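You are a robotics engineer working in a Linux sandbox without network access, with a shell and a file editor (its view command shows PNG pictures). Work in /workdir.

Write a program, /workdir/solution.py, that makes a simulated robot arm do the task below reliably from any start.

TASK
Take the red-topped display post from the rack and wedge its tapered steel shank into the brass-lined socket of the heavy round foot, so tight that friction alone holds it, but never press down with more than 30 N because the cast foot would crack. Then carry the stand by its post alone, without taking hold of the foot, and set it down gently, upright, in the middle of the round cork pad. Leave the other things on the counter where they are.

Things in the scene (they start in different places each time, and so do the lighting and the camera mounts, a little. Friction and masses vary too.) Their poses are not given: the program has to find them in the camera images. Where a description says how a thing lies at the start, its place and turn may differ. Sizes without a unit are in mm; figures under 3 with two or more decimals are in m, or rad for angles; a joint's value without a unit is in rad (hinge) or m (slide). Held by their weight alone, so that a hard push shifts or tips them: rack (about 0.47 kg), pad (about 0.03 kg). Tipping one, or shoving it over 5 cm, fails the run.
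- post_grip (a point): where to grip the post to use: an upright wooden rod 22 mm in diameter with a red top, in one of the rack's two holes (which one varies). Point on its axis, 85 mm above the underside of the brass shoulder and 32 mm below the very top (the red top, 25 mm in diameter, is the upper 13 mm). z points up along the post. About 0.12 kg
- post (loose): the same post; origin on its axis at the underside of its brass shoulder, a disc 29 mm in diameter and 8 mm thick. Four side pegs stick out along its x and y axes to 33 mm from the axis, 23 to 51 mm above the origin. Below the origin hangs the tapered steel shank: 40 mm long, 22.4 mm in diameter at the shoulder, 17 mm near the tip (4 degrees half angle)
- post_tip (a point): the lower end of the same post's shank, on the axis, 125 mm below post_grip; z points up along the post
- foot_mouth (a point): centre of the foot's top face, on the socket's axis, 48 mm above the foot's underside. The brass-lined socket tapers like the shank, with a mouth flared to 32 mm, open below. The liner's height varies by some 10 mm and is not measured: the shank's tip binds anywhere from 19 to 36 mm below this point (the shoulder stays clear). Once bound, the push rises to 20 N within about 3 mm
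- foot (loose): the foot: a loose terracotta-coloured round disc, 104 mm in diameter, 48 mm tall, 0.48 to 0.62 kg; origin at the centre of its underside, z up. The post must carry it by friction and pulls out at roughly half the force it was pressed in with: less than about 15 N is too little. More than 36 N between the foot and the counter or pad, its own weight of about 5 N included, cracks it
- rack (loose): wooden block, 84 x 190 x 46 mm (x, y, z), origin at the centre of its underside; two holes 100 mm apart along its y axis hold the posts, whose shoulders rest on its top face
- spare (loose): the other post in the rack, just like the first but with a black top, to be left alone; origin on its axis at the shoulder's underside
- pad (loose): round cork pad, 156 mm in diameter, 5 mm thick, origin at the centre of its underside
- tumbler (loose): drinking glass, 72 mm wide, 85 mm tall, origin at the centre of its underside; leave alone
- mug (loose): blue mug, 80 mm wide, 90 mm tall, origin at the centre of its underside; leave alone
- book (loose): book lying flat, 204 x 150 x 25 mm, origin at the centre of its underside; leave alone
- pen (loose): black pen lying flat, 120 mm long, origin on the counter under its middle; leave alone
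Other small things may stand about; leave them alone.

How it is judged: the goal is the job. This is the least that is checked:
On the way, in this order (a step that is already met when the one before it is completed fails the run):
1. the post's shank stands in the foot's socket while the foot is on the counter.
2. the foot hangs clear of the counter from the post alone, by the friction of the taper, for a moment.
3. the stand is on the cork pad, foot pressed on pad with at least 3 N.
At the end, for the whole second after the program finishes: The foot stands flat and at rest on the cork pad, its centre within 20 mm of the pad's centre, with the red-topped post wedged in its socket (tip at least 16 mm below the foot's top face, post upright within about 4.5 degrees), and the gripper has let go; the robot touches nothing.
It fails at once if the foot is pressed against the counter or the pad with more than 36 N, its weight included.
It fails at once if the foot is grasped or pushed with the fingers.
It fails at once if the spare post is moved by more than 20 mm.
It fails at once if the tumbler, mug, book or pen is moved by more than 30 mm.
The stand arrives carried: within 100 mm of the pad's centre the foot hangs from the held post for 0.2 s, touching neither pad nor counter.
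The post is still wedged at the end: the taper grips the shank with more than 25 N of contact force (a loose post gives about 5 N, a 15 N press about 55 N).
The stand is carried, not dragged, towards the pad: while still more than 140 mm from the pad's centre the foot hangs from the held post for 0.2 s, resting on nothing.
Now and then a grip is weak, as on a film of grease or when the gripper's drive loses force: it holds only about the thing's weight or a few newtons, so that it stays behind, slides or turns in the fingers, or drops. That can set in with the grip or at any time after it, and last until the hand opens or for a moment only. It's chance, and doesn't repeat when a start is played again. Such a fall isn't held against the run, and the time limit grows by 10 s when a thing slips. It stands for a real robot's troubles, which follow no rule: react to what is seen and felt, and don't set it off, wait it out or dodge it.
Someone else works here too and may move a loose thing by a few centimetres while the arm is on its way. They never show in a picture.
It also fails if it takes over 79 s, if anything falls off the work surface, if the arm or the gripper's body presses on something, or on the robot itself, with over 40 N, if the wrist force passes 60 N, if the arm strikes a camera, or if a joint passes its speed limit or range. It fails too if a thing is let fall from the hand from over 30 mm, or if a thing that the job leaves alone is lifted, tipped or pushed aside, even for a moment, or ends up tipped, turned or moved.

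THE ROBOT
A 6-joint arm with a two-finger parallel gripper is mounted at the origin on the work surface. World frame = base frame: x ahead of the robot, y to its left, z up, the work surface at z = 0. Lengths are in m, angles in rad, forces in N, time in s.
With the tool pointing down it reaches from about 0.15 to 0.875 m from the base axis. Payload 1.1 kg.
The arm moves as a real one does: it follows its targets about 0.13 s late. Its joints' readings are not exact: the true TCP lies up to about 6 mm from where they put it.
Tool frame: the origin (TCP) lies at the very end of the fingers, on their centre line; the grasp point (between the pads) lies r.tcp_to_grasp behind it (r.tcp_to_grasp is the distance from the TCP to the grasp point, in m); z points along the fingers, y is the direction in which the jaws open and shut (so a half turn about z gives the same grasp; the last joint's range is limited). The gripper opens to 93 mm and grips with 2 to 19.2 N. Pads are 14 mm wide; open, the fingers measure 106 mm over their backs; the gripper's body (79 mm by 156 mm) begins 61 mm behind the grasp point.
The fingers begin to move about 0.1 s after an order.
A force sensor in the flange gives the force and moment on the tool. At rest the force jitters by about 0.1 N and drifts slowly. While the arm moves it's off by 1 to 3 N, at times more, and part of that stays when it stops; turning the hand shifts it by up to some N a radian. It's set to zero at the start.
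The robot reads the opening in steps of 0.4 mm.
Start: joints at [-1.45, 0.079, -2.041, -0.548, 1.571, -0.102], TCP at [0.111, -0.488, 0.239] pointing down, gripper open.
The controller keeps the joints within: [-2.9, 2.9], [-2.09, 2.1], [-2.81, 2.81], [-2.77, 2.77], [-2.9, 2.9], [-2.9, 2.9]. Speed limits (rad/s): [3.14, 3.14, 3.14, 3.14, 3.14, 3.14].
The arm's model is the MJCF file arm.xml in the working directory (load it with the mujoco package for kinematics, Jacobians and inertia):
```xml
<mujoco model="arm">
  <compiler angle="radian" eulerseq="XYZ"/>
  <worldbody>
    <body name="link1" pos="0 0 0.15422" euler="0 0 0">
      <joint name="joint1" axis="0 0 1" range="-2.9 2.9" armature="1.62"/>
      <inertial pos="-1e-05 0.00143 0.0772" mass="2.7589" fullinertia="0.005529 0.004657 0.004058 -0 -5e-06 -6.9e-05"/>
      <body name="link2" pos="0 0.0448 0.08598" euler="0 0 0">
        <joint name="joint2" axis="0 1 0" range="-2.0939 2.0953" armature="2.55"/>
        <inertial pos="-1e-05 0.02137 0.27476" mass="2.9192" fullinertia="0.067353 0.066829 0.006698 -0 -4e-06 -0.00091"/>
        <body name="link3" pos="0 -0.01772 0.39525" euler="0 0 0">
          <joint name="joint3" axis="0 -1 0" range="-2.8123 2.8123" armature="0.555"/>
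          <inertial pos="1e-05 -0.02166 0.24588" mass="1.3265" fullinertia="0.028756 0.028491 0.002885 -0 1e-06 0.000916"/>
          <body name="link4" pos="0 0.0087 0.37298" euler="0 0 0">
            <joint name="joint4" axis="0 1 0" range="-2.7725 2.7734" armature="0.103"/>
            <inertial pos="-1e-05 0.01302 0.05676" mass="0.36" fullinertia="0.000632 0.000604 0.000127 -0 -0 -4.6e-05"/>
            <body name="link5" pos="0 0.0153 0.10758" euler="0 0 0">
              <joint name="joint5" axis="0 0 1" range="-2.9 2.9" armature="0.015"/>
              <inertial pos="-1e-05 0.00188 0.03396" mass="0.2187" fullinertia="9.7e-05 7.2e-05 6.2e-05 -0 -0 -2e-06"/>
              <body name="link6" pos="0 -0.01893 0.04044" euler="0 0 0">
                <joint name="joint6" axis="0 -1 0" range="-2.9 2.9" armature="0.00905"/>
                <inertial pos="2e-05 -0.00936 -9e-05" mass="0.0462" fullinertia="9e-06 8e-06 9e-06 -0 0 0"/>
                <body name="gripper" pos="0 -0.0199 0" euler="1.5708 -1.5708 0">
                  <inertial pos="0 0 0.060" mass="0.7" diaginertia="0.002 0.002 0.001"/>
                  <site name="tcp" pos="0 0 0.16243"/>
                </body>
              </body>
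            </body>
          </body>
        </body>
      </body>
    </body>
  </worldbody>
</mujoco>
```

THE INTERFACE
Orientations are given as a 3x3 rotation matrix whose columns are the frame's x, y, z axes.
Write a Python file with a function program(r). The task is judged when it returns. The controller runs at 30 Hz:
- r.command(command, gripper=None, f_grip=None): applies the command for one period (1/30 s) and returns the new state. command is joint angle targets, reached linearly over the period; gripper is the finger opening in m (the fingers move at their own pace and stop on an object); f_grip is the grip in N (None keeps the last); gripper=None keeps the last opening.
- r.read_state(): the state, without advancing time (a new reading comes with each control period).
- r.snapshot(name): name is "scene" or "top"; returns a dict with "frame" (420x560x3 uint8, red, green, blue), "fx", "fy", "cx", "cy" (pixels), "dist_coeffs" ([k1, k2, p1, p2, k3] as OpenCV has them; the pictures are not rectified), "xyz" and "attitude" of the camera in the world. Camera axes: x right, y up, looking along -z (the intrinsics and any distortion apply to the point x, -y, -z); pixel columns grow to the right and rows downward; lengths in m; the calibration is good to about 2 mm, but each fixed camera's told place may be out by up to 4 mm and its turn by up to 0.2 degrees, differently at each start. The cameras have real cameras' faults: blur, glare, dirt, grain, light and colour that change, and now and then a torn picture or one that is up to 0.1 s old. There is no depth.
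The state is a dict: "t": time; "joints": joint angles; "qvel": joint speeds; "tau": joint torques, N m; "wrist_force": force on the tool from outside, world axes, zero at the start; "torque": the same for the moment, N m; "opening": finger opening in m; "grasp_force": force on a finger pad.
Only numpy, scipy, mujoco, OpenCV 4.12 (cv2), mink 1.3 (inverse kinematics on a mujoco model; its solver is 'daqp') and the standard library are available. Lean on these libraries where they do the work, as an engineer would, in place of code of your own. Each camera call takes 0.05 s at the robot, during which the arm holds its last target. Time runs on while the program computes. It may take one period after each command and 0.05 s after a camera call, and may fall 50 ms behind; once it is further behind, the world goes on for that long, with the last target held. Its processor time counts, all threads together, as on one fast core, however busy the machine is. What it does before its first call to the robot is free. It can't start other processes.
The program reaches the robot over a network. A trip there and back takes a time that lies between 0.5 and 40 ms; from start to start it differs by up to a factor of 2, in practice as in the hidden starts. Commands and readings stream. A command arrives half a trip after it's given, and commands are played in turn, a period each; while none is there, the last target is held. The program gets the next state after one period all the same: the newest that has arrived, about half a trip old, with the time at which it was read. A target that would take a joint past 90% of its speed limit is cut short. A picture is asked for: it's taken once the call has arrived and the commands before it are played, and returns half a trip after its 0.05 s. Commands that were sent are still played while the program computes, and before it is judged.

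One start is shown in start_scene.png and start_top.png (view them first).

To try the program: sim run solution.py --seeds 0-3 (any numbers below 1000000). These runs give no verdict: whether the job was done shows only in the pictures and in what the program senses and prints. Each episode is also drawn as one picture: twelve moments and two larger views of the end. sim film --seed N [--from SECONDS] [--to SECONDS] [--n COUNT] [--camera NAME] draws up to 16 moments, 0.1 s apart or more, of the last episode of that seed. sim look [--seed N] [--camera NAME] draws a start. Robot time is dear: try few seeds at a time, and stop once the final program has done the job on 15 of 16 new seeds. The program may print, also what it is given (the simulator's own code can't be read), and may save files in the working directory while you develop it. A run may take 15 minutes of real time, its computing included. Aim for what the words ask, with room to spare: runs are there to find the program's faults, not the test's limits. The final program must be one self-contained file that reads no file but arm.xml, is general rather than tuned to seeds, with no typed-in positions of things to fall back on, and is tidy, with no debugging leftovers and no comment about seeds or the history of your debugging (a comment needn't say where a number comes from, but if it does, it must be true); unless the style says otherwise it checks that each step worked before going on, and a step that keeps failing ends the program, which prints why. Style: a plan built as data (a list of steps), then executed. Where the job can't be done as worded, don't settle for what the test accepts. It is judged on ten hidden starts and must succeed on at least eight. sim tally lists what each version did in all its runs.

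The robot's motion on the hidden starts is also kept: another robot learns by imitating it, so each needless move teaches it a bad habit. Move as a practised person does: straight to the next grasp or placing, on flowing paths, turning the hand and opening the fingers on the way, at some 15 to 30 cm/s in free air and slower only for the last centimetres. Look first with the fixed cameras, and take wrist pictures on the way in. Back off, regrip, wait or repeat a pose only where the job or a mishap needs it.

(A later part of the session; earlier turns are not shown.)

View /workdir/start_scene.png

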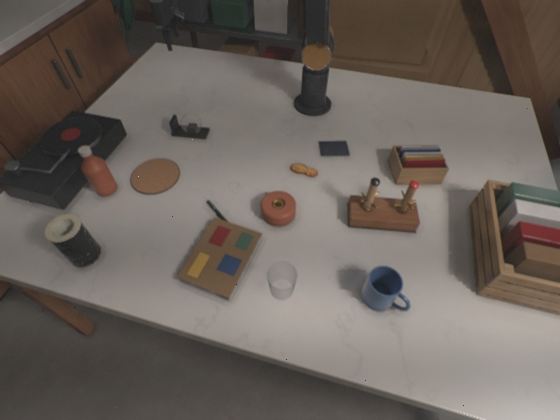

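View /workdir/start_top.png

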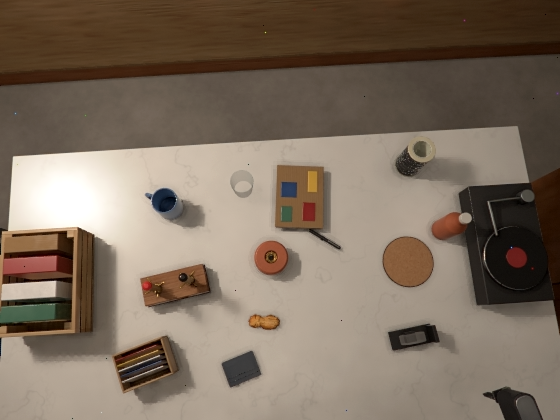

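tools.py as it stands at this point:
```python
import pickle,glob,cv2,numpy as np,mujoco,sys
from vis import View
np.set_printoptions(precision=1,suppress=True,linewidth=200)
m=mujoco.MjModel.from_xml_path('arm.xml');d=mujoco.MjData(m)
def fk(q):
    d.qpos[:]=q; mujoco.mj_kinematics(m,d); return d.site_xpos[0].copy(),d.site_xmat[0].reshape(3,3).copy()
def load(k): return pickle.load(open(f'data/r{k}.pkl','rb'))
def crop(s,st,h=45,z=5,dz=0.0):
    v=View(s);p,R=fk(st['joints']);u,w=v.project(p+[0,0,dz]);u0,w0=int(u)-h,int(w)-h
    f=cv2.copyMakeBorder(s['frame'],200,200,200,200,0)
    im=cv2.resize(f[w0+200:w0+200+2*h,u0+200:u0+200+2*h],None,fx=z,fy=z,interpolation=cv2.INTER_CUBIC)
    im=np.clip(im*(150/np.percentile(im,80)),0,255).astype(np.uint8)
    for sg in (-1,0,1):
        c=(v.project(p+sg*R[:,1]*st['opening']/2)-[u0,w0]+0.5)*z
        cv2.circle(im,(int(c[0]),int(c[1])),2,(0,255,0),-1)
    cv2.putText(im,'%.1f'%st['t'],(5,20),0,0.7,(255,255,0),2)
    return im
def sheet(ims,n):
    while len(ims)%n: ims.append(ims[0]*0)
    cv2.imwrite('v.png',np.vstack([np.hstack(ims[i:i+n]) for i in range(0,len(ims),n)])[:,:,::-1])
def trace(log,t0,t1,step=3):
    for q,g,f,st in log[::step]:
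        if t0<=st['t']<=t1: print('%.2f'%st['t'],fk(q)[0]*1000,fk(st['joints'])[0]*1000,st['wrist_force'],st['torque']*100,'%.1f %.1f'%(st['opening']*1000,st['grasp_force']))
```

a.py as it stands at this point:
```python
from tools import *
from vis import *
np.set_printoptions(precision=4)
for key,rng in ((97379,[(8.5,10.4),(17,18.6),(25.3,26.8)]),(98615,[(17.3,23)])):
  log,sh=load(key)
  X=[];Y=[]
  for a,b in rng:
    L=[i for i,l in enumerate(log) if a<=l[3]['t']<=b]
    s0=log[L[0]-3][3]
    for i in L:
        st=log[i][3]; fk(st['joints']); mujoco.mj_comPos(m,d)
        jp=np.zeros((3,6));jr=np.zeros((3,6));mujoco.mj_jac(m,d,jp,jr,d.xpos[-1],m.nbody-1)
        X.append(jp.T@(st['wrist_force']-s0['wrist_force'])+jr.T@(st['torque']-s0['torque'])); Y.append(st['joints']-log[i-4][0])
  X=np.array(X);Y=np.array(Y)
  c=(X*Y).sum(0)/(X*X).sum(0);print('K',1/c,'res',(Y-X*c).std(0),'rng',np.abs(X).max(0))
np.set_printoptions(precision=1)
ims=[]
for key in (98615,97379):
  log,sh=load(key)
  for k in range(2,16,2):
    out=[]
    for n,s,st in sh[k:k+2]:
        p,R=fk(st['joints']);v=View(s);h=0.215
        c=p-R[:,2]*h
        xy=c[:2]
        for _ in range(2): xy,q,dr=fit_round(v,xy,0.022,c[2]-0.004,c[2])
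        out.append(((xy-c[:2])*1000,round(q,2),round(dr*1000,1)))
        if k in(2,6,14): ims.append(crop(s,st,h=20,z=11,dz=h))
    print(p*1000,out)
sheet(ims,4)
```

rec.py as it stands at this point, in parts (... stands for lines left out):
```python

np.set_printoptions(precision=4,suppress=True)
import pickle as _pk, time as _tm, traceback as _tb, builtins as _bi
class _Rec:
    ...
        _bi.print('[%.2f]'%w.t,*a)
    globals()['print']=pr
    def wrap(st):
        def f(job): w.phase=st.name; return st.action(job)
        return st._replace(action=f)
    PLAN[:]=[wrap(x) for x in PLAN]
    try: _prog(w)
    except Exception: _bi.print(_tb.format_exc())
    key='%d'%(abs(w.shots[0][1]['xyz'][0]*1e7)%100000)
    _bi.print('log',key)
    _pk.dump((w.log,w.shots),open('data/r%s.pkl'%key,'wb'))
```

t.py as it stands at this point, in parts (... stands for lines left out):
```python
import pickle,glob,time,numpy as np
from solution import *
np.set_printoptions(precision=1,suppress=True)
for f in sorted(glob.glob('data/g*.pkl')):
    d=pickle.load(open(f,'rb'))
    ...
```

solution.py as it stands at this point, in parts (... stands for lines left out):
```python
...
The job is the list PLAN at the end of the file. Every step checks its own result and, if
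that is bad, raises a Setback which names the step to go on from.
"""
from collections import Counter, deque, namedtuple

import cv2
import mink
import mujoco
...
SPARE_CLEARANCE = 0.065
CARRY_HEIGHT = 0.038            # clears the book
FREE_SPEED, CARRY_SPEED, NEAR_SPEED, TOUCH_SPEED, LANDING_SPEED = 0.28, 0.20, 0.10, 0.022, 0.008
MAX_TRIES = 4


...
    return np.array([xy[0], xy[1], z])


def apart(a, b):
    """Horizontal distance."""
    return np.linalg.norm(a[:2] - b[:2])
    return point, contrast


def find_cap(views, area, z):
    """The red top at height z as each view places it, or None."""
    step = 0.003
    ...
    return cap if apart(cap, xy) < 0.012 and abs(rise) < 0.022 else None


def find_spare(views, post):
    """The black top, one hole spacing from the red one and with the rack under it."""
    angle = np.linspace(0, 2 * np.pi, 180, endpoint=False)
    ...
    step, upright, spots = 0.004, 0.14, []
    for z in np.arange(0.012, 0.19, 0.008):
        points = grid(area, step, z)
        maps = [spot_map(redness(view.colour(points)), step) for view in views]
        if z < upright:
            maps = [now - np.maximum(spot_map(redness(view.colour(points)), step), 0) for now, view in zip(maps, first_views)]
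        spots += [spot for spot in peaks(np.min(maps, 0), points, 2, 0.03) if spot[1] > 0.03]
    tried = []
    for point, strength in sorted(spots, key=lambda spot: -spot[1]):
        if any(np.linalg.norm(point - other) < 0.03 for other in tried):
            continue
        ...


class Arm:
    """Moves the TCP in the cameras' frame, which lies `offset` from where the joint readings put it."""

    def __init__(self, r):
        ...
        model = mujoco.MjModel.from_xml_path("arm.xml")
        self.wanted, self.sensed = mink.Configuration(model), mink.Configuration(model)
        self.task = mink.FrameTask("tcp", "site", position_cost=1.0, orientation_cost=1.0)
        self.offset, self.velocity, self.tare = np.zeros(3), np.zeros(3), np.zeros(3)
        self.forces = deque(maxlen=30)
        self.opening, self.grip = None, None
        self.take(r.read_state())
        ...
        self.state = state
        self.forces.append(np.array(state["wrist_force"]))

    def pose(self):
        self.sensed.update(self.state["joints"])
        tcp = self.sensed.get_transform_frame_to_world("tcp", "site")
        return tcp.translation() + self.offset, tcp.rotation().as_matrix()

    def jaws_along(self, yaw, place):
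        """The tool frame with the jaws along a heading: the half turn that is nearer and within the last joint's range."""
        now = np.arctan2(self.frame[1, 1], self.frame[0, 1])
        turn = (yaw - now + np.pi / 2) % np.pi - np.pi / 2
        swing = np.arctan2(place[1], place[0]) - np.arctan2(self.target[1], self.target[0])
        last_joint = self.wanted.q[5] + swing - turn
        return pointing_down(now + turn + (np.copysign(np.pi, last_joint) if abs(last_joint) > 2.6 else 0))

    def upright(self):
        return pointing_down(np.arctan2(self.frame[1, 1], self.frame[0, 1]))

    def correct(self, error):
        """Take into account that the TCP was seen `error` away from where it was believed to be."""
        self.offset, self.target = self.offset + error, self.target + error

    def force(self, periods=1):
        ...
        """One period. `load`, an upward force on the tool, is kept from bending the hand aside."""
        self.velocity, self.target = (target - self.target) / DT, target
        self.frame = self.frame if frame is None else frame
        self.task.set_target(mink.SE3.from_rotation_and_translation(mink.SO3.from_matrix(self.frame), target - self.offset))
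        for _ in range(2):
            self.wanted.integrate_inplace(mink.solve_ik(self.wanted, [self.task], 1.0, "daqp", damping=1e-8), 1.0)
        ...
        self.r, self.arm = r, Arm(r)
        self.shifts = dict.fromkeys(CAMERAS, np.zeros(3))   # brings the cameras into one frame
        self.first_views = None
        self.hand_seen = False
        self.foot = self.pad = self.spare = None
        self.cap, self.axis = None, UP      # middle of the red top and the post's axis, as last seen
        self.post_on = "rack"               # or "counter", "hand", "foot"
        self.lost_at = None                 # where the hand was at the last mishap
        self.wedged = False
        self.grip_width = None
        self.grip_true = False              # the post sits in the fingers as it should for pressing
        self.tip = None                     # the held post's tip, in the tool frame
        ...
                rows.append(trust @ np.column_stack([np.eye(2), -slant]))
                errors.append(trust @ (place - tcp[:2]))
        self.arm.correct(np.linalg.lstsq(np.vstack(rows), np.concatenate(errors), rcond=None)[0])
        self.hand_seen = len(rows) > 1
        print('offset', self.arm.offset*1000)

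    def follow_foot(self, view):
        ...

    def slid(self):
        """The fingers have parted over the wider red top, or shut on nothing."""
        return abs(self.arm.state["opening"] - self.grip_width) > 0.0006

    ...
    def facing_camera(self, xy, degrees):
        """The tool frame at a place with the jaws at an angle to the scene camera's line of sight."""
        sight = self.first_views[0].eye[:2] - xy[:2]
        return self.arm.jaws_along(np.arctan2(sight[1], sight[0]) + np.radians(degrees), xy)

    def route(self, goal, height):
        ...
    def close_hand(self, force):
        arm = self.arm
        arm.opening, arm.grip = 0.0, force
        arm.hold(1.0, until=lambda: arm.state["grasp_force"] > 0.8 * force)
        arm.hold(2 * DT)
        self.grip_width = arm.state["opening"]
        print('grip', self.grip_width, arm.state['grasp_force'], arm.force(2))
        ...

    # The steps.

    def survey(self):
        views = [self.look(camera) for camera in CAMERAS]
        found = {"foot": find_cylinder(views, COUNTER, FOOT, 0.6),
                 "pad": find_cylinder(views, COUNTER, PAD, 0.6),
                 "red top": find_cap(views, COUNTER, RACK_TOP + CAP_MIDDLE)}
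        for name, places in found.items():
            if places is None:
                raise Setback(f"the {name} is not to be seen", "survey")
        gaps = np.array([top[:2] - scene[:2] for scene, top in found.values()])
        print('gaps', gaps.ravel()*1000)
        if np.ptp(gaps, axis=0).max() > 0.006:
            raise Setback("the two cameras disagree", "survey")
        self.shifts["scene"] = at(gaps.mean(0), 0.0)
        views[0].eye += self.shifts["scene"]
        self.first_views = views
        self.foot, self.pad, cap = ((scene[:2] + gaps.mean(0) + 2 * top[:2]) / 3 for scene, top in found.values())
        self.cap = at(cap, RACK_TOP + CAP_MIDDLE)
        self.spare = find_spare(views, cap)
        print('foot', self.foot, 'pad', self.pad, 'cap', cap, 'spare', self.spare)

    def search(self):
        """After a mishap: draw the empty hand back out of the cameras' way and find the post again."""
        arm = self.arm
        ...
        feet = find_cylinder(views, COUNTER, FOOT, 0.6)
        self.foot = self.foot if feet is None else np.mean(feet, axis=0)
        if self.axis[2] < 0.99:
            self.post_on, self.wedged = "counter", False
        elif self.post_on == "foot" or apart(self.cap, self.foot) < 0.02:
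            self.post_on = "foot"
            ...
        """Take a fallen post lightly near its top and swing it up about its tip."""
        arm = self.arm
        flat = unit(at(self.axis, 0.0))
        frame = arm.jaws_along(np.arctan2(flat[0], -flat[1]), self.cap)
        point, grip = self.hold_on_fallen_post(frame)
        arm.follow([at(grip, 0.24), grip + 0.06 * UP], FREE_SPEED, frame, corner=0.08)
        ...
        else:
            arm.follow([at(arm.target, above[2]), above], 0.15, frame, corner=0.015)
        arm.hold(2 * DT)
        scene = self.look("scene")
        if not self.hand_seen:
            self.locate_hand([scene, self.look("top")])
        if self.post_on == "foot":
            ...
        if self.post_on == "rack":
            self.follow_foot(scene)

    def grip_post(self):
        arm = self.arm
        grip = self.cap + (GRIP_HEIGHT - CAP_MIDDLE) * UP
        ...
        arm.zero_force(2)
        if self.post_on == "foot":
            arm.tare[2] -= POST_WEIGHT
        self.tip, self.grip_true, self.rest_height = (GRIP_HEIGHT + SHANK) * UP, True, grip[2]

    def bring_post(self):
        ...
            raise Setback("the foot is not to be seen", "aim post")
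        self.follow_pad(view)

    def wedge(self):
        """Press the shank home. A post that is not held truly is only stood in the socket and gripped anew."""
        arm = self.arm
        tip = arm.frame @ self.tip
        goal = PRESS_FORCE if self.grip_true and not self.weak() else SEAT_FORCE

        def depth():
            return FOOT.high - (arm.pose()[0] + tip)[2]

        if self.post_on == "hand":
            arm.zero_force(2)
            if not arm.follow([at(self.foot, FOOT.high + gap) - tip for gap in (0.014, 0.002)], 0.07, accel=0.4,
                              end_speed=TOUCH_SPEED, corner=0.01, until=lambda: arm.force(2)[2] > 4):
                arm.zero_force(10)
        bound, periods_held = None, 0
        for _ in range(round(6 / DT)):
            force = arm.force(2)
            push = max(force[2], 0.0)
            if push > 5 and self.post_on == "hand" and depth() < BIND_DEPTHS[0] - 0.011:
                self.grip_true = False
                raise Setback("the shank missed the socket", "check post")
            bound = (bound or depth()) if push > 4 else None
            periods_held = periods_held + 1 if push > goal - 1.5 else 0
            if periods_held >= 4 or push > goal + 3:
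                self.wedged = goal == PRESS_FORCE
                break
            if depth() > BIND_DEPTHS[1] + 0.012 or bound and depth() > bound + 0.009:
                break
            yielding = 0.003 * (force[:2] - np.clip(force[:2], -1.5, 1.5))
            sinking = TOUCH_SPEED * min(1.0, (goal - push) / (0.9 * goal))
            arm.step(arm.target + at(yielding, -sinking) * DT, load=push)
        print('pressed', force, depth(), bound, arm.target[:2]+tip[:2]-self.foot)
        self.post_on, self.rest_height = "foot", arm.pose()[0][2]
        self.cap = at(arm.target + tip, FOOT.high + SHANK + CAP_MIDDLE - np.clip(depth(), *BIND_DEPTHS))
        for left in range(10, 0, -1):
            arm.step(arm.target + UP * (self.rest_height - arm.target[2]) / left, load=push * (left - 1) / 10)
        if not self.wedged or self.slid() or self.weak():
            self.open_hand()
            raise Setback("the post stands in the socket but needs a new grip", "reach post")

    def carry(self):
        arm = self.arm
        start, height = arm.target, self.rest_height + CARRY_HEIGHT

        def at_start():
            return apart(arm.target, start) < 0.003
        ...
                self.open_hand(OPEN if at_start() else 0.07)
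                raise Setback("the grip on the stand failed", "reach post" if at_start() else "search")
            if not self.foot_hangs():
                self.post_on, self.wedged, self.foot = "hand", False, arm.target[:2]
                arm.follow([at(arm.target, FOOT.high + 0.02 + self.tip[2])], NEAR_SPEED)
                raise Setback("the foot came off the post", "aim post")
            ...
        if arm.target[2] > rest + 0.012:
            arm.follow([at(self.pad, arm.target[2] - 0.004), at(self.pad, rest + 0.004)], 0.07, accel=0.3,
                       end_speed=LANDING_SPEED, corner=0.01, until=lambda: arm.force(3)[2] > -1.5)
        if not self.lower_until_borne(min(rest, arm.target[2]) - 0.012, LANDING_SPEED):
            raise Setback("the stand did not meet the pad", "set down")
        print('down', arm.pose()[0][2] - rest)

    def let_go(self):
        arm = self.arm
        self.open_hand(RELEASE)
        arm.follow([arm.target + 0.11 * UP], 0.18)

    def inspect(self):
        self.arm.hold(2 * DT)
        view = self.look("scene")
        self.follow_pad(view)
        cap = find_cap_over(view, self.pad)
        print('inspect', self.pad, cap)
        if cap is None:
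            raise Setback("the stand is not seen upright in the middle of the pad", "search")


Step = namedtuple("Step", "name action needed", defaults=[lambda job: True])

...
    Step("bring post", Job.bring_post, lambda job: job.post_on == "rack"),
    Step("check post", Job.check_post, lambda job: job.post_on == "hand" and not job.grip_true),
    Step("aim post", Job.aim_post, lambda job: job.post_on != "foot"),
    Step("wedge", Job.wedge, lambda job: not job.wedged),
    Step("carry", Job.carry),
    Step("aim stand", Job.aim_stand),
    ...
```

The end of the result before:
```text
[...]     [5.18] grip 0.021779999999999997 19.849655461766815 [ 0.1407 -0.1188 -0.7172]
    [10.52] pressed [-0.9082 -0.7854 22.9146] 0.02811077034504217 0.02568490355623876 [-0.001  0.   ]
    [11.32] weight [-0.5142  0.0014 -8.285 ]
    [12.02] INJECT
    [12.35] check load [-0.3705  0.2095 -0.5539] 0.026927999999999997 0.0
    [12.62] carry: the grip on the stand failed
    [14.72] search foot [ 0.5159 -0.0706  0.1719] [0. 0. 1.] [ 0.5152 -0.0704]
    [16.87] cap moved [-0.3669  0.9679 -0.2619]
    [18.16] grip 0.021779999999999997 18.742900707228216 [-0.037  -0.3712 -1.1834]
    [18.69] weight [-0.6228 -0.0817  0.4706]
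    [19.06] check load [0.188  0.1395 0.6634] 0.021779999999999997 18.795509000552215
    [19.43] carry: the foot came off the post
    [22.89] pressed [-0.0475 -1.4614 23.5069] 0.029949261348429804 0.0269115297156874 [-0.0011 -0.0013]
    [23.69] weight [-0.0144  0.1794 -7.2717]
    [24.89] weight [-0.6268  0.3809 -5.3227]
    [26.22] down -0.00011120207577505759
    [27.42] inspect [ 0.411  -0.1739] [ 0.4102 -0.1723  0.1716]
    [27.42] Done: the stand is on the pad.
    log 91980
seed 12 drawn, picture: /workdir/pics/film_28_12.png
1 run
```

```bash
cd /workdir; cat > a.py <<'E'
from tools import load,fk,np,crop,sheet,glob,pickle
from solution import *
log,sh=load(88306)
sheet([crop(s,st) for n,s,st in sh[2:6] if n=='scene'],3)
for f in sorted(glob.glob('data/r*.pkl')):
    log,sh=pickle.load(open(f,'rb'))
    o=[]
    for k in (2,3,len(sh)-1):
        n,s,st=sh[k];v=View(s);p,R=fk(st['joints'])
        c=Cylinder(.019,p[2]+.222,p[2]+.242)
        xy,q=fit_cylinder(v,fit_cylinder(v,p,c)[0],c)
        e=(xy-p[:2])*1000; sl=unit(v.slant(p)); 
        o.append((p[:2]*1000,e) if n=='top' else (round(float(e@sl),1),round(float(np.cross(sl,e)),1)))
    first=[View(sh[i][1]) for i in (0,1)]
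    pad=find_cylinder(first,COUNTER,PAD,.6)[0]
    v=View(sh[-1][1]); ft,q=fit_cylinder(v,pad,Cylinder(.052,.005,.053))
    print(f,o,'foot-pad',(ft-pad)*1000,round(q,2))
E
python a.py 2>&1 | grep -v -i -E "deprec|o.append"
```

View /workdir/v.png

```text
data/r22723.pkl [(-1.1, 1.7), (array([514. , 441.8]), array([-2.7,  0.1])), (12.9, 5.0)] foot-pad [2.8 0. ] 0.77
data/r48250.pkl [(8.1, 2.8), (array([539.7, 379.9]), array([-1.9,  0.9])), (13.2, 1.2)] foot-pad [0.7 0.2] 0.83
data/r60943.pkl [(2.5, 3.5), (array([596.9, 305.3]), array([0.4, 2.4])), (13.3, 1.1)] foot-pad [ 3.  -3.6] 0.58
data/r65759.pkl [(-3.2, 0.3), (array([561.2, 286.4]), array([0.7, 3.6])), (8.3, -1.0)] foot-pad [ 2.7 -1.7] 0.58
data/r73883.pkl [(1.6, 6.0), (array([638. , 290.9]), array([-3.3,  4.2])), (14.0, 4.5)] foot-pad [3.8 0.6] 0.67
data/r77948.pkl [(-0.7, 2.0), (array([585.2, 197. ]), array([-0.9,  3.2])), (4.6, -4.6)] foot-pad [ 2.5 -1.2] 0.77
data/r81606.pkl [(-4.3, -1.0), (array([437.2, 148.5]), array([-1.2,  2.6])), (9.1, 1.9)] foot-pad [4.1 0.7] 0.62
data/r88306.pkl [(0.2, 0.0), (array([460. , 336.4]), array([-6.2,  0.8])), (12.8, -1.4)] foot-pad [4.7 3.4] 0.81
data/r90129.pkl [(-2.5, 4.8), (array([624.6, 134. ]), array([2.6, 5.7])), (10.9, 3.2)] foot-pad [2.8 0.4] 0.62
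data/r91980.pkl [(6.3, 2.5), (array([515.4, 203.8]), array([-1.8,  6.3])), (16.0, 1.4)] foot-pad [-1.3  2.3] 0.85
data/r97379.pkl [(-10.4, 2.3), (array([450.4, 193.9]), array([1.2, 4.2])), (9.9, 4.0)] foot-pad [ 4.1 -0.6] 0.58
data/r98077.pkl [(-5.6, 3.6), (array([592. , 287.1]), array([-2.1,  2.6])), (0.1, 5.7)] foot-pad [ 2.1 -1.2] 0.69
data/r98615.pkl [(9.5, 3.7), (array([431.7, 389.3]), array([-2.9,  4.3])), (21.1, -0.5)] foot-pad [2.1 1.5] 0.75
```

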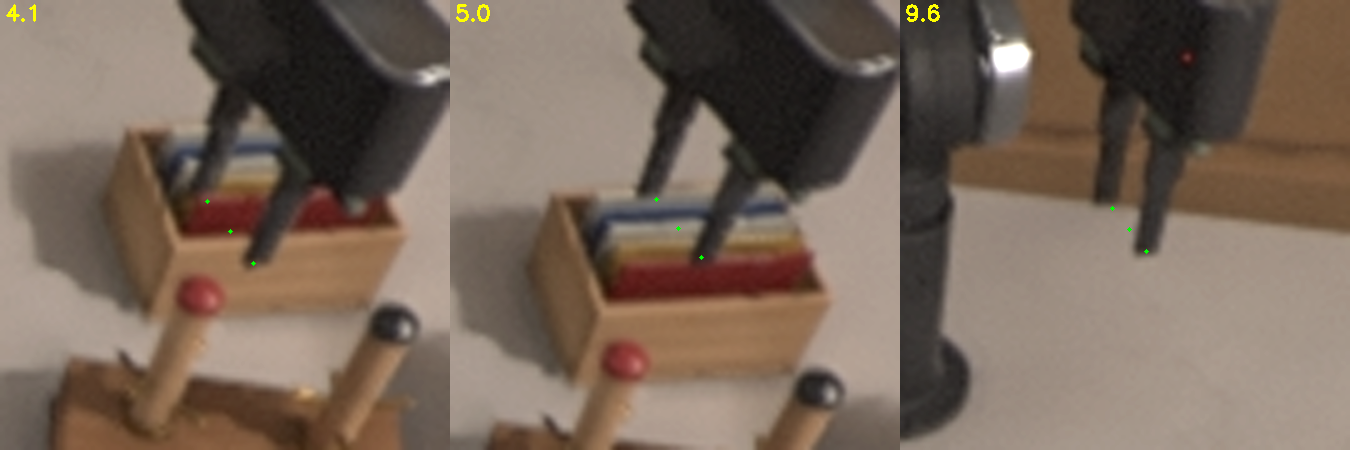

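```bash
cd /workdir; cat > a.py <<'E'
from tools import *
n=0;bad=[]
for f in sorted(glob.glob('data/*.pkl')):
    x=pickle.load(open(f,'rb')); sh=x if 'g' in f[5] else x[1]
    ref={}
    for k,e in enumerate(sh):
        g=cv2.GaussianBlur(e[1]['frame'].astype(np.float32).mean(2),(0,0),1); g=cv2.Sobel(np.log(g+10),-1,1,0)
        if e[0] not in ref: ref[e[0]]=g; continue
        r=ref[e[0]];n+=1
        S=np.arange(-30,31)
        c=np.array([cv2.blur((np.roll(g,s,1)*r)[:,30:-30].sum(1)[:,None],(1,7))[:,0] for s in S])
        b=S[c.argmax(0)]; off=(b!=0)&(c.max(0)>1.5*np.abs(c[30]))&(c.max(0)>0.4*cv2.blur((r*r).sum(1)[:,None],(1,7))[:,0])
        if off.sum()>6: print(f,k,e[0],np.where(off)[0][[0,-1]],off.sum(),np.median(b[off])); bad.append(e[1]['frame'])
print(n)
if bad: sheet(bad[:6],3)
E
python a.py
```

```text
106
```

```bash
cd /workdir; python - <<'E'
import re
s=open('solution.py').read()
s=re.sub(r"\n *print\('[^\n]*","",s)
def swap(a,b,new):
    global s
    i=s.index(a); j=s.index(b,i); s=s[:i]+new+s[j:]
def rep(a,b):
    global s
    assert a in s,a
    s=s.replace(a,b)

swap("def find_cap(","def find_spare",'''def red_map(views, points, step, before=None):
    """How much like a red top each point looks in all views. Red that shows in the views `before` doesn't count."""
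    maps = [redness(view.colour(points)) for view in views]
    if before:
        maps = [now - np.maximum(redness(view.colour(points)), 0) for now, view in zip(maps, before)]
    return np.min([spot_map(flat, step) for flat in maps], 0)


def find_caps(views, area, z, before=None):
    """Places at height z where all views agree on a red top, best first."""
    step = 0.003
    points = grid(area, step, z)
    for point, strength in peaks(red_map(views, points, step, before), points, 4, 0.02):
        if strength < 0.04:
            return
        places, contrasts = zip(*(fit_cap(view, point) for view in views))
        if min(contrasts) > 0.12 and apart(places[0], places[-1]) < 0.007:
            yield np.mean(places, axis=0)


def find_cap_over(view, xy):
    """The red top of a post that stands upright in the foot at xy, or None."""
    for seen in find_caps([view], around(xy, 0.04), FOOT.high + SHANK + CAP_MIDDLE - np.mean(BIND_DEPTHS)):
        slant = view.slant(seen)
        rise = slant @ (xy - seen[:2]) / (slant @ slant)
        cap = seen + np.append(slant, 1) * rise
        if apart(cap, xy) < 0.012 and abs(rise) < 0.022:
            return cap
    return None


''')
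swap("        maps = [spot_map(redness(view.colour(points)), step) for view in views]\n        if z <","    tried = []",'''        score = red_map(views, points, step, first_views if z < upright else None)
        spots += [spot for spot in peaks(score, points, 2, 0.03) if spot[1] > 0.03]
''')
rep("for point, strength in sorted(spots","for point, _ in sorted(spots")

# the arm's offset
rep('''    """Moves the TCP in the cameras' frame, which lies `offset` from where the joint readings put it."""''','''    """Moves the TCP in the cameras' frame, which is a few mm off that of the joint readings."""''')
rep("        self.offset, self.velocity, self.tare = np.zeros(3), np.zeros(3), np.zeros(3)\n","        self.error, self.error_bearing = np.zeros(3), 0.0\n        self.velocity, self.tare = np.zeros(3), np.zeros(3)\n")
rep("        return tcp.translation() + self.offset, tcp","        return tcp.translation() + self.offset(tcp.translation()), tcp")
rep("target - self.offset))","target - self.offset(target)))")
rep("    def pose(self):",'''    def offset(self, place):
        """Where the cameras see the TCP, less where the joints put it. The arm's share of this swings with the arm."""
        return Rotation.from_euler("z", 0.6 * (bearing(place) - self.error_bearing)).apply(self.error)

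    def pose(self):''')
rep("        self.offset, self.target = self.offset + error, self.target + error","        self.error, self.error_bearing = self.offset(self.target) + error, bearing(self.target)\n        self.target = self.target + error")
rep('''def apart(a, b):''','''def bearing(v):
    return np.arctan2(v[1], v[0])


def apart(a, b):''')
rep("now = np.arctan2(self.frame[1, 1], self.frame[0, 1])","now = bearing(self.frame[:, 1])")
rep("        swing = np.arctan2(place[1], place[0]) - np.arctan2(self.target[1], self.target[0])\n        last_joint = self.wanted.q[5] + swing - turn","        last_joint = self.wanted.q[5] + bearing(place) - bearing(self.target) - turn")
rep("pointing_down(np.arctan2(self.frame[1, 1], self.frame[0, 1]))","pointing_down(bearing(self.frame[:, 1]))")
rep("np.arctan2(sight[1], sight[0])","bearing(sight)")
rep("np.arctan2(flat[0], -flat[1])","bearing(flat) + np.pi / 2")
rep("        self.hand_seen = False\n","");rep("        self.hand_seen = len(rows) > 1\n","")

swap("    def survey","    def search",'''    def survey(self):
        """Find the foot, the pad and both posts, and bring the two cameras into one frame."""
        views = [self.look(camera) for camera in CAMERAS]
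        feet, pads = (find_cylinder(views, COUNTER, shape, 0.6) for shape in (FOOT, PAD))
        if feet is None or pads is None:
            raise Setback("the foot or the pad is not to be seen", "survey")
        gaps = [top - scene for scene, top in (feet, pads)]
        if apart(*gaps) > 0.006:
            raise Setback("the two cameras disagree", "survey")
        gap = np.mean(gaps, axis=0)
        views[0].eye += at(gap, 0.0)
        self.cap = next(find_caps(views, COUNTER, RACK_TOP + CAP_MIDDLE), None)
        if self.cap is None:
            raise Setback("the red top is not to be seen", "survey")
        self.shifts["scene"], self.first_views = at(gap, 0.0), views
        self.foot, self.pad = ((scene + gap + top) / 2 for scene, top in (feet, pads))
        self.spare = find_spare(views, self.cap)

''')
rep('''            self.post_on, self.wedged = "counter", False''','''            self.post_on = "counter"''')
swap("        scene = self.look(\"scene\")\n        if not self.hand_seen","    def grip_post",'''        scene, top = (self.look(camera) for camera in CAMERAS)
        self.locate_hand([scene, top])
        self.follow_foot(scene)
        if self.post_on == "foot":
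            cap = find_cap_over(scene, self.foot)
        else:
            cap = next(chain(find_caps([scene], around(self.cap, 0.012), self.cap[2]),
                             find_caps([scene], around(self.cap, 0.08), self.cap[2], self.first_views)), None)
        if cap is None:
            raise Setback("the red top is not where it was", "search")
        if self.post_on == "foot":
            self.cap = cap
        elif apart(cap, self.cap) > 0.005:
            self.cap, self.spare = cap, find_spare([scene], cap)
            raise Setback("the post has been moved", "reach post")

''')
rep("from collections import Counter, deque, namedtuple\n","from collections import Counter, deque, namedtuple\nfrom itertools import chain\n")
rep('''        arm.hold(1.0, until=lambda: arm.state["grasp_force"] > 0.8 * force)
        arm.hold(2 * DT)''','''        arm.hold(1.0, until=lambda: arm.state["opening"] < 0.028)
        arm.hold(3 * DT)''')
rep("        self.tip, self.grip_true, self.rest_height = (GRIP_HEIGHT + SHANK) * UP, True, grip[2]","        self.tip, self.grip_true = (GRIP_HEIGHT + SHANK) * UP, True")
rep("        self.wedged = False\n        self.grip_width","        self.grip_width")
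swap("    def wedge","    def carry",'''    def wedge(self):
        """Press the shank home. A post that is not held truly is only stood in the socket and gripped anew."""
        arm = self.arm
        tip = arm.frame @ self.tip
        surface = PAD.high if apart(self.foot, self.pad) < 0.04 else 0.0
        mouth = surface + FOOT.high
        goal = PRESS_FORCE if self.grip_true and not self.weak() else SEAT_FORCE
        entering = self.post_on == "hand"
        speed = TOUCH_SPEED if entering else TOUCH_SPEED / 2    # a shank that is already bound has no give

        def depth():
            return mouth - (arm.pose()[0] + tip)[2]

        if entering:
            arm.zero_force(2)
            if not arm.follow([at(self.foot, mouth + gap) - tip for gap in (0.014, 0.002)], 0.07, accel=0.4,
                              end_speed=speed, corner=0.01, until=lambda: arm.force(2)[2] > 4):
                arm.zero_force(10)
        bound_at, periods_held, reached = None, 0, False
        for _ in range(round(6 / DT)):
            force = arm.force(2)
            push = max(force[2], 0.0)
            if entering and push > 5 and depth() < BIND_DEPTHS[0] - 0.011:
                self.grip_true = False
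                raise Setback("the shank missed the socket", "check post")
            bound_at = (bound_at or depth()) if push > 4 else None
            periods_held = periods_held + 1 if push > goal - 1.5 else 0
            reached = periods_held >= 4 or push > goal + 2
            sliding = depth() > BIND_DEPTHS[1] + 0.012 or bound_at and depth() > bound_at + 0.009
            if reached or sliding:
                break
            yielding = 0.003 * (force[:2] - np.clip(force[:2], -1.5, 1.5))
            sinking = speed * min(1.0, (goal - push) / (0.9 * goal))
            arm.step(arm.target + at(yielding, -sinking) * DT, load=push)
        height = arm.pose()[0][2]
        self.post_on, self.rest_height = "foot", height - surface
        self.cap = at(arm.target + tip, mouth + SHANK + CAP_MIDDLE - np.clip(depth(), *BIND_DEPTHS))
        for left in range(10, 0, -1):
            arm.step(arm.target + UP * (height - arm.target[2]) / left, load=push * (left - 1) / 10)
        if not reached or goal < PRESS_FORCE or self.slid() or self.weak():
            self.open_hand()
            raise Setback("the post stands in the socket but needs a new grip", "reach post")

''')
rep('''self.post_on, self.wedged, self.foot = "hand", False, arm.target[:2]''','''self.post_on, self.foot = "hand", arm.target[:2]''')
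rep('''Step("wedge", Job.wedge, lambda job: not job.wedged)''','''Step("wedge", Job.wedge)''')
swap("        if not self.lower_until_borne(min(rest","    def let_go",'''        borne = self.lower_until_borne(min(rest, arm.target[2]) - 0.012, LANDING_SPEED)
        self.foot = arm.target[:2]
        if self.slid():
            self.open_hand()
            raise Setback("the stand slipped as it came down, which may have loosened the post", "search")
        if not borne:
            raise Setback("the stand did not meet the pad", "set down")

''')
swap("    def inspect","Step = ",'''    def inspect(self):
        for _ in range(3):
            self.arm.hold(2 * DT)
            view = self.look("scene")
            if self.follow_pad(view) and find_cap_over(view, self.pad) is not None:
                return
        raise Setback("the stand is not seen upright in the middle of the pad", "search")


''')
rep("MAX_TRIES = 4","MAX_TRIES = 5")
open('solution.py','w').write(s)

r=open('rec.py').read()
r=r.replace("        def f(job): w.phase=st.name; return st.action(job)\n","""        def f(job):
            w.phase=st.name; n=len(w.log); st.action(job)
            fz=[l[3]['wrist_force'][2]-job.arm.tare[2] for l in w.log[n:]] or [0]
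            if st.name=='reach post': pr('err',job.arm.error*1000)
            if st.name=='wedge': pr('wedge max %.1f depth %.1f'%(max(fz),147-job.rest_height*1000),(job.arm.target[:2]-job.foot)*1000)
            if st.name=='set down': pr('down max %.1f'%max(fz),'hung %.1f'%np.mean(fz[:8]))
            if st.name=='let go': pr('let go max %.1f'%max(fz), 'pad force %.1f'%max(l[3]['grasp_force'] for l in w.log[n+5:]))
            if st.name=='inspect':
                v=job.look('scene'); pr('foot-pad',(fit_cylinder(v,job.pad,Cylinder(.052,.005,.053))[0]-job.pad)*1000)
""").replace("precision=4","precision=1")
open('rec.py','w').write(r)
E
cat > t.py <<'E'
import pickle,glob,numpy as np,time
from solution import *
np.set_printoptions(precision=1,suppress=True)
class R:
    tcp_to_grasp=.0115
    def __init__(s,sh): s.sh=sh
    def read_state(s): return dict(joints=np.array([-1.45, 0.079, -2.041, -0.548, 1.571, -0.102]),wrist_force=np.zeros(3))
    def snapshot(s,n): return s.sh[n=='top'][1]
for f in sorted(glob.glob('data/r*.pkl')):
    j=Job(R(pickle.load(open(f,'rb'))[1])); j.survey()
    pts=grid(COUNTER,.003,RACK_TOP+CAP_MIDDLE)
    print(f,j.cap*1000,j.spare*1000,len(list(find_caps(j.first_views,COUNTER,RACK_TOP+CAP_MIDDLE))),[round(float(x[1]),2) for x in peaks(red_map(j.first_views,pts,.003),pts,3,.02)])
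E
python t.py; sed -n '/^class Job/,$p' solution.py
```

```text
data/r22723.pkl [514.8 442.5 157.5] [521.8 342.7] 1 [0.25, 0.12, 0.06]
data/r48250.pkl [539.9 379.5 157.5] [546.8 479.3] 1 [0.22, 0.16, 0.11]
data/r60943.pkl [596.7 305.  157.5] [600.2 405. ] 1 [0.13, 0.08, 0.08]
data/r65759.pkl [561.1 286.3 157.5] [520.4 195. ] 1 [0.19, 0.1, 0.07]
data/r73883.pkl [638.  291.1 157.5] [624.1 192.1] 1 [0.24, 0.1, 0.09]
data/r77948.pkl [585.2 197.5 157.5] [625.8 288.9] 1 [0.27, 0.13, 0.07]
data/r81606.pkl [437.1 148.4 157.5] [487.1 235. ] 1 [0.23, 0.12, 0.07]
data/r88306.pkl [460.1 337.2 157.5] [456.6 437.1] 1 [0.14, 0.06, 0.04]
data/r90129.pkl [624.1 134.  157.5] [589.9 228. ] 1 [0.21, 0.1, 0.08]
data/r91980.pkl [516.2 203.7 157.5] [519.7 303.6] 1 [0.19, 0.12, 0.08]
data/r97379.pkl [450.6 193.4 157.5] [406.7 283.3] 1 [0.21, 0.12, 0.09]
data/r98077.pkl [592.1 287.5 157.5] [539.1 202.7] 1 [0.17, 0.12, 0.06]
data/r98615.pkl [431.9 389.  157.5] [452.6 291.1] 1 [0.3, 0.09, 0.05]
class Job:
    """What is known of the scene, and the steps of the plan."""

    def __init__(self, r):
        self.r, self.arm = r, Arm(r)
        self.shifts = dict.fromkeys(CAMERAS, np.zeros(3))   # brings the cameras into one frame
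        self.first_views = None
        self.foot = self.pad = self.spare = None
        self.cap, self.axis = None, UP      # middle of the red top and the post's axis, as last seen
        self.post_on = "rack"               # or "counter", "hand", "foot"
        self.lost_at = None                 # where the hand was at the last mishap
        self.grip_width = None
        self.grip_true = False              # the post sits in the fingers as it should for pressing
        self.tip = None                     # the held post's tip, in the tool frame
        self.rest_height = None             # TCP height at which the held stand rests on the counter

    # Looking and feeling.

    def look(self, camera):
        view = View(self.r.snapshot(camera), self.shifts[camera])
        self.arm.take(self.r.read_state())
        return view

    def locate_hand(self, views):
        """Measure, by the wrist's gold cover, where the cameras see the hand."""
        tcp, _ = self.arm.pose()
        cover = Cylinder(WRIST_COVER.radius, tcp[2] + WRIST_COVER.low, tcp[2] + WRIST_COVER.high)
        rows, errors = [np.diag([0.05, 0.05, 0.7])], [np.zeros(3)]
        for view in views:
            place, share = fit_cylinder(view, fit_cylinder(view, tcp, cover)[0], cover)
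            if share > 0.5 and apart(place, tcp) < 0.025:
                slant = view.slant(at(place, cover.high))
                trust = np.linalg.inv(np.eye(2) + np.outer(slant, slant))
                rows.append(trust @ np.column_stack([np.eye(2), -slant]))
                errors.append(trust @ (place - tcp[:2]))
        self.arm.correct(np.linalg.lstsq(np.vstack(rows), np.concatenate(errors), rcond=None)[0])

    def follow_foot(self, view):
        """Keep up with the foot in case someone has moved it. False if it isn't seen."""
        place = find_again(view, self.foot, FOOT)
        self.foot = self.foot if place is None else place
        return place is not None

    def follow_pad(self, view):
        place = find_again(view, self.pad, PAD)
        self.pad = self.pad if place is None else place
        return place is not None

    def hand_empty(self):
        return self.arm.state["opening"] < 0.015

    def slid(self):
        """The fingers have parted over the wider red top, or shut on nothing."""
        return abs(self.arm.state["opening"] - self.grip_width) > 0.0006

    def weak(self):
        return self.arm.state["grasp_force"] < 0.7 * self.arm.grip

    def foot_hangs(self):
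        return self.arm.force(6)[2] < -2.0

    # Ways of moving.

    def facing_camera(self, xy, degrees):
        """The tool frame at a place with the jaws at an angle to the scene camera's line of sight."""
        sight = self.first_views[0].eye[:2] - xy[:2]
        return self.arm.jaws_along(bearing(sight) + np.radians(degrees), xy)

    def route(self, goal, height):
        """Waypoints at a height from here to above the goal, bowed round the spare post if need be."""
        here = self.arm.target[:2]
        points = [at(goal, height)]
        along = (goal - here) / (apart(goal, here) + 1e-9)
        across = np.array([-along[1], along[0]])
        ahead, aside = (self.spare - here) @ along, (self.spare - here) @ across
        if 0 < ahead < apart(goal, here) and abs(aside) < SPARE_CLEARANCE:
            points.insert(0, at(self.spare - np.copysign(SPARE_CLEARANCE + 0.015, aside) * across, height))
        return points

    def open_hand(self, opening=OPEN):
        arm = self.arm
        arm.opening = opening
        arm.hold(1.0, until=lambda: arm.state["opening"] > 0.032)

    def close_hand(self, force):
        arm = self.arm
        arm.opening, arm.grip = 0.0, force
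        arm.hold(1.0, until=lambda: arm.state["opening"] < 0.028)
        arm.hold(3 * DT)
        self.grip_width = arm.state["opening"]
        if not 0.019 < self.grip_width < 0.028:
            self.open_hand()
            raise Setback("the fingers did not close on the post", "search")

    def descend_open(self, points, speed):
        arm = self.arm
        arm.zero_force(3)
        if arm.follow(points, speed, corner=0.02, until=lambda: arm.force(2)[2] > 6):
            raise Setback("the hand met something on the way down", "search")

    # The steps.

    def survey(self):
        """Find the foot, the pad and both posts, and bring the two cameras into one frame."""
        views = [self.look(camera) for camera in CAMERAS]
        feet, pads = (find_cylinder(views, COUNTER, shape, 0.6) for shape in (FOOT, PAD))
        if feet is None or pads is None:
            raise Setback("the foot or the pad is not to be seen", "survey")
        gaps = [top - scene for scene, top in (feet, pads)]
        if apart(*gaps) > 0.006:
            raise Setback("the two cameras disagree", "survey")
        gap = np.mean(gaps, axis=0)
        views[0].eye += at(gap, 0.0)
        self.cap = next(find_caps(views, COUNTER, RACK_TOP + CAP_MIDDLE), None)
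        if self.cap is None:
            raise Setback("the red top is not to be seen", "survey")
        self.shifts["scene"], self.first_views = at(gap, 0.0), views
        self.foot, self.pad = ((scene + gap + top) / 2 for scene, top in (feet, pads))
        self.spare = find_spare(views, self.cap)

    def search(self):
        """After a mishap: draw the empty hand back out of the cameras' way and find the post again."""
        arm = self.arm
        arm.opening = max(arm.opening, OPEN)
        if np.linalg.norm(arm.target[:2]) > 0.26:
            self.lost_at = arm.target
            arm.follow([at(arm.target, 0.27), at(0.25 * unit(arm.target[:2]), 0.27)], FREE_SPEED, arm.upright())
        arm.hold(0.2)
        views = [self.look(camera) for camera in CAMERAS]
        found = find_loose_post(views, self.first_views, around(self.lost_at, 0.3))
        if found is None:
            raise Setback("the post is not to be seen", "search")
        self.cap, self.axis = found
        feet = find_cylinder(views, COUNTER, FOOT, 0.6)
        self.foot = self.foot if feet is None else np.mean(feet, axis=0)
        if self.axis[2] < 0.99:
            self.post_on = "counter"
        elif self.post_on == "foot" or apart(self.cap, self.foot) < 0.02:
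            self.post_on = "foot"
            self.foot = self.cap[:2] if feet is None else self.foot
        else:
            self.post_on, self.spare = "rack", find_spare(views, self.cap)

    def hold_on_fallen_post(self, frame):
        """A point of the fallen post's axis to take it by, and the TCP for that, with the fingers clear of the foot."""
        fingers = np.array([frame @ [x, y, 0] for x in (-0.007, 0.007) for y in np.linspace(-0.03, 0.03, 7)])
        for below_cap in (0.0, 0.02, 0.035):
            point = self.cap - below_cap * self.axis
            by_foot = min(apart(point + finger, self.foot) for finger in fingers) < FOOT.radius + 0.006
            tcp = at(point, max(point[2] - 0.016, FOOT.high + 0.006 if by_foot else 0.006))
            if tcp[2] < point[2] - 0.006:
                return point, tcp
        raise Setback("the fallen post lies too close to the foot", "search")

    def stand_post_up(self):
        """Take a fallen post lightly near its top and swing it up about its tip."""
        arm = self.arm
        flat = unit(at(self.axis, 0.0))
        frame = arm.jaws_along(bearing(flat) + np.pi / 2, self.cap)
        point, grip = self.hold_on_fallen_post(frame)
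        arm.follow([at(grip, 0.24), grip + 0.06 * UP], FREE_SPEED, frame, corner=0.08)
        self.descend_open([grip], 0.06)
        self.close_hand(LIGHT_GRIP)
        length = CAP_MIDDLE + SHANK - np.linalg.norm(self.cap - point)
        hinge = grip - length * self.axis
        arm.follow([hinge + length * (np.cos(angle) * flat + np.sin(angle) * UP)
                    for angle in np.linspace(np.arcsin(self.axis[2]), np.pi / 2, 8)[1:]], 0.12)
        self.close_hand(GRIP_FORCE)
        self.post_on, self.grip_true = "hand", False

    def reach_post(self):
        arm = self.arm
        arm.opening = OPEN
        above = self.cap + 0.04 * UP
        frame = self.facing_camera(self.cap, 45)        # the red top then shows between the fingers
        if apart(arm.target, above) > 0.08:
            arm.follow([above + 0.04 * UP, above], FREE_SPEED, frame, corner=0.1)
        else:
            arm.follow([at(arm.target, above[2]), above], 0.15, frame, corner=0.015)
        arm.hold(2 * DT)
        scene, top = (self.look(camera) for camera in CAMERAS)
        self.locate_hand([scene, top])
        self.follow_foot(scene)
        if self.post_on == "foot":
            cap = find_cap_over(scene, self.foot)
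        else:
            cap = next(chain(find_caps([scene], around(self.cap, 0.012), self.cap[2]),
                             find_caps([scene], around(self.cap, 0.08), self.cap[2], self.first_views)), None)
        if cap is None:
            raise Setback("the red top is not where it was", "search")
        if self.post_on == "foot":
            self.cap = cap
        elif apart(cap, self.cap) > 0.005:
            self.cap, self.spare = cap, find_spare([scene], cap)
            raise Setback("the post has been moved", "reach post")

    def grip_post(self):
        arm = self.arm
        grip = self.cap + (GRIP_HEIGHT - CAP_MIDDLE) * UP
        over = [self.cap + 0.012 * UP] if arm.target[2] > self.cap[2] + 0.02 else []
        self.descend_open([*over, grip], 0.14)
        self.close_hand(GRIP_FORCE)
        if self.weak():
            self.open_hand()
            raise Setback("the grip is weak", "grip post")
        arm.zero_force(2)
        if self.post_on == "foot":
            arm.tare[2] -= POST_WEIGHT
        self.tip, self.grip_true = (GRIP_HEIGHT + SHANK) * UP, True

    def bring_post(self):
        arm = self.arm
        start = arm.target
        clear, travel, hover = self.tip[2] + np.array([RACK_TOP + 0.012, TIP_TRAVEL_HEIGHT, FOOT.high + 0.02])
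        points = [at(start, clear), at(start, travel), *self.route(self.foot, travel), at(self.foot, hover)]

        def can_put_back():
            return apart(arm.target, start) < 0.001 and not self.hand_empty()

        if arm.follow(points, 0.25, corner=0.06, until=lambda: self.slid() or self.weak() and can_put_back()):
            if can_put_back():
                arm.follow([start], 0.04, until=lambda: arm.force(2)[2] > 4)
                self.open_hand()
                raise Setback("the grip failed as the post was lifted", "grip post")
            self.grip_true = False
        self.post_on = "hand"

    def check_post(self):
        """Show the camera a post that may have moved in the fingers, then hold it upright over the socket."""
        arm = self.arm
        height = TIP_TRAVEL_HEIGHT + SHANK + CAP_MIDDLE - 0.015
        rise = [at(arm.target, height)] if arm.target[2] < height - 0.07 else []
        frame = self.facing_camera(self.foot, 15)       # a turn about the jaws' axis then shows best
        arm.follow(rise + self.route(self.foot, height), CARRY_SPEED, frame, until=self.hand_empty)
        arm.brake()
        for _ in range(3):
            arm.hold(0.2, until=self.hand_empty)
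            if self.hand_empty():
                raise Setback("the post has dropped", "search")
            view = self.look("scene")
            tcp, frame = arm.pose()
            origin, axis, match = find_held_post(view, tcp - self.r.tcp_to_grasp * frame[:, 2], frame)
            if match < 0.2:
                raise Setback("the post is not to be seen in the fingers", "check post")
            self.tip, self.grip_width = frame.T @ (origin - SHANK * axis - tcp), arm.state["opening"]
            lean = np.cross(axis, UP)
            if np.linalg.norm(lean) < 0.06:
                break
            frame = Rotation.from_rotvec(lean).as_matrix() @ arm.frame
            arm.follow([at(self.foot, TIP_TRAVEL_HEIGHT - 0.005) - frame @ self.tip], NEAR_SPEED, frame)
        self.follow_foot(view)
        hover = at(self.foot, FOOT.high + 0.02) - arm.frame @ self.tip
        arm.follow([hover + 0.015 * UP, hover], NEAR_SPEED, until=self.hand_empty)

    def aim_post(self):
        """A last look at the foot before going in."""
        self.arm.hold(DT)
        view = self.look("scene")
        if self.hand_empty():
            raise Setback("the post has dropped", "search")
        if self.slid():
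            self.grip_true = False
            raise Setback("the post has slid in the fingers", "check post")
        if not self.follow_foot(view):
            raise Setback("the foot is not to be seen", "aim post")
        self.follow_pad(view)

    def wedge(self):
        """Press the shank home. A post that is not held truly is only stood in the socket and gripped anew."""
        arm = self.arm
        tip = arm.frame @ self.tip
        surface = PAD.high if apart(self.foot, self.pad) < 0.04 else 0.0
        mouth = surface + FOOT.high
        goal = PRESS_FORCE if self.grip_true and not self.weak() else SEAT_FORCE
        entering = self.post_on == "hand"
        speed = TOUCH_SPEED if entering else TOUCH_SPEED / 2    # a shank that is already bound has no give

        def depth():
            return mouth - (arm.pose()[0] + tip)[2]

        if entering:
            arm.zero_force(2)
            if not arm.follow([at(self.foot, mouth + gap) - tip for gap in (0.014, 0.002)], 0.07, accel=0.4,
                              end_speed=speed, corner=0.01, until=lambda: arm.force(2)[2] > 4):
                arm.zero_force(10)
        bound_at, periods_held, reached = None, 0, False
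        for _ in range(round(6 / DT)):
            force = arm.force(2)
            push = max(force[2], 0.0)
            if entering and push > 5 and depth() < BIND_DEPTHS[0] - 0.011:
                self.grip_true = False
                raise Setback("the shank missed the socket", "check post")
            bound_at = (bound_at or depth()) if push > 4 else None
            periods_held = periods_held + 1 if push > goal - 1.5 else 0
            reached = periods_held >= 4 or push > goal + 2
            sliding = depth() > BIND_DEPTHS[1] + 0.012 or bound_at and depth() > bound_at + 0.009
            if reached or sliding:
                break
            yielding = 0.003 * (force[:2] - np.clip(force[:2], -1.5, 1.5))
            sinking = speed * min(1.0, (goal - push) / (0.9 * goal))
            arm.step(arm.target + at(yielding, -sinking) * DT, load=push)
        height = arm.pose()[0][2]
        self.post_on, self.rest_height = "foot", height - surface
        self.cap = at(arm.target + tip, mouth + SHANK + CAP_MIDDLE - np.clip(depth(), *BIND_DEPTHS))
        for left in range(10, 0, -1):
            arm.step(arm.target + UP * (height - arm.target[2]) / left, load=push * (left - 1) / 10)
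        if not reached or goal < PRESS_FORCE or self.slid() or self.weak():
            self.open_hand()
            raise Setback("the post stands in the socket but needs a new grip", "reach post")

    def carry(self):
        arm = self.arm
        start, height = arm.target, self.rest_height + CARRY_HEIGHT

        def at_start():
            return apart(arm.target, start) < 0.003

        def grip_fails():
            return self.slid() or self.weak() and at_start()

        upset = arm.follow([at(start, height - 0.012)], 0.06, end_speed=0.06, accel=0.4, until=grip_fails)
        points = [at(start, height), at(self.pad, height), at(self.pad, height - 0.012)]
        while upset or arm.follow(points, CARRY_SPEED, accel=0.45, corner=0.04,
                                  until=lambda: grip_fails() or not self.foot_hangs()):
            arm.brake()
            arm.hold(0.25, until=grip_fails)
            if grip_fails():
                if not self.hand_empty():
                    self.lower_until_borne(self.rest_height - 0.005, TOUCH_SPEED)
                self.open_hand(OPEN if at_start() else 0.07)
                raise Setback("the grip on the stand failed", "reach post" if at_start() else "search")
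            if not self.foot_hangs():
                self.post_on, self.foot = "hand", arm.target[:2]
                arm.follow([at(arm.target, FOOT.high + 0.02 + self.tip[2])], NEAR_SPEED)
                raise Setback("the foot came off the post", "aim post")
            upset, points = False, points[-2:]

    def lower_until_borne(self, lowest, speed):
        """Lower the held stand until its weight is off the hand. False if it met nothing."""
        arm = self.arm
        borne = arm.follow([at(arm.target, lowest)], speed, until=lambda: arm.force(2)[2] > -2.0)
        if borne:
            arm.step(at(arm.target, arm.pose()[0][2]))
        return borne

    def aim_stand(self):
        """A last look at the pad before setting down."""
        if not self.follow_pad(self.look("scene")):
            raise Setback("the pad is not to be seen", "aim stand")

    def set_down(self):
        arm = self.arm
        rest = self.rest_height + PAD.high
        if arm.target[2] > rest + 0.012:
            arm.follow([at(self.pad, arm.target[2] - 0.004), at(self.pad, rest + 0.004)], 0.07, accel=0.3,
                       end_speed=LANDING_SPEED, corner=0.01, until=lambda: arm.force(3)[2] > -1.5)
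        borne = self.lower_until_borne(min(rest, arm.target[2]) - 0.012, LANDING_SPEED)
        self.foot = arm.target[:2]
        if self.slid():
            self.open_hand()
            raise Setback("the stand slipped as it came down, which may have loosened the post", "search")
        if not borne:
            raise Setback("the stand did not meet the pad", "set down")

    def let_go(self):
        arm = self.arm
        self.open_hand(RELEASE)
        arm.follow([arm.target + 0.11 * UP], 0.18)

    def inspect(self):
        for _ in range(3):
            self.arm.hold(2 * DT)
            view = self.look("scene")
            if self.follow_pad(view) and find_cap_over(view, self.pad) is not None:
                return
        raise Setback("the stand is not seen upright in the middle of the pad", "search")


Step = namedtuple("Step", "name action needed", defaults=[lambda job: True])

PLAN = [
    Step("survey", Job.survey),
    Step("search", Job.search, lambda job: False),
    Step("stand post up", Job.stand_post_up, lambda job: job.post_on == "counter"),
    Step("reach post", Job.reach_post, lambda job: job.post_on != "hand"),
    Step("grip post", Job.grip_post, lambda job: job.post_on != "hand"),
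    Step("bring post", Job.bring_post, lambda job: job.post_on == "rack"),
    Step("check post", Job.check_post, lambda job: job.post_on == "hand" and not job.grip_true),
    Step("aim post", Job.aim_post, lambda job: job.post_on != "foot"),
    Step("wedge", Job.wedge),
    Step("carry", Job.carry),
    Step("aim stand", Job.aim_stand),
    Step("set down", Job.set_down),
    Step("let go", Job.let_go),
    Step("inspect", Job.inspect),
]


def program(r):
    job, setbacks = Job(r), Counter()
    names = [step.name for step in PLAN]
    index, resumed = 0, False
    while index < len(PLAN):
        step = PLAN[index]
        try:
            if resumed or step.needed(job):
                step.action(job)
            index, resumed = index + 1, False
        except Setback as setback:
            setbacks[step.name] += 1
            print(f"{step.name}: {setback}")
            if setbacks[step.name] >= MAX_TRIES:
                print(f"Giving up: '{step.name}' has failed {MAX_TRIES} times.")
                return
            index, resumed = names.index(setback.resume), True
    print("Done: the stand is on the pad.")
```

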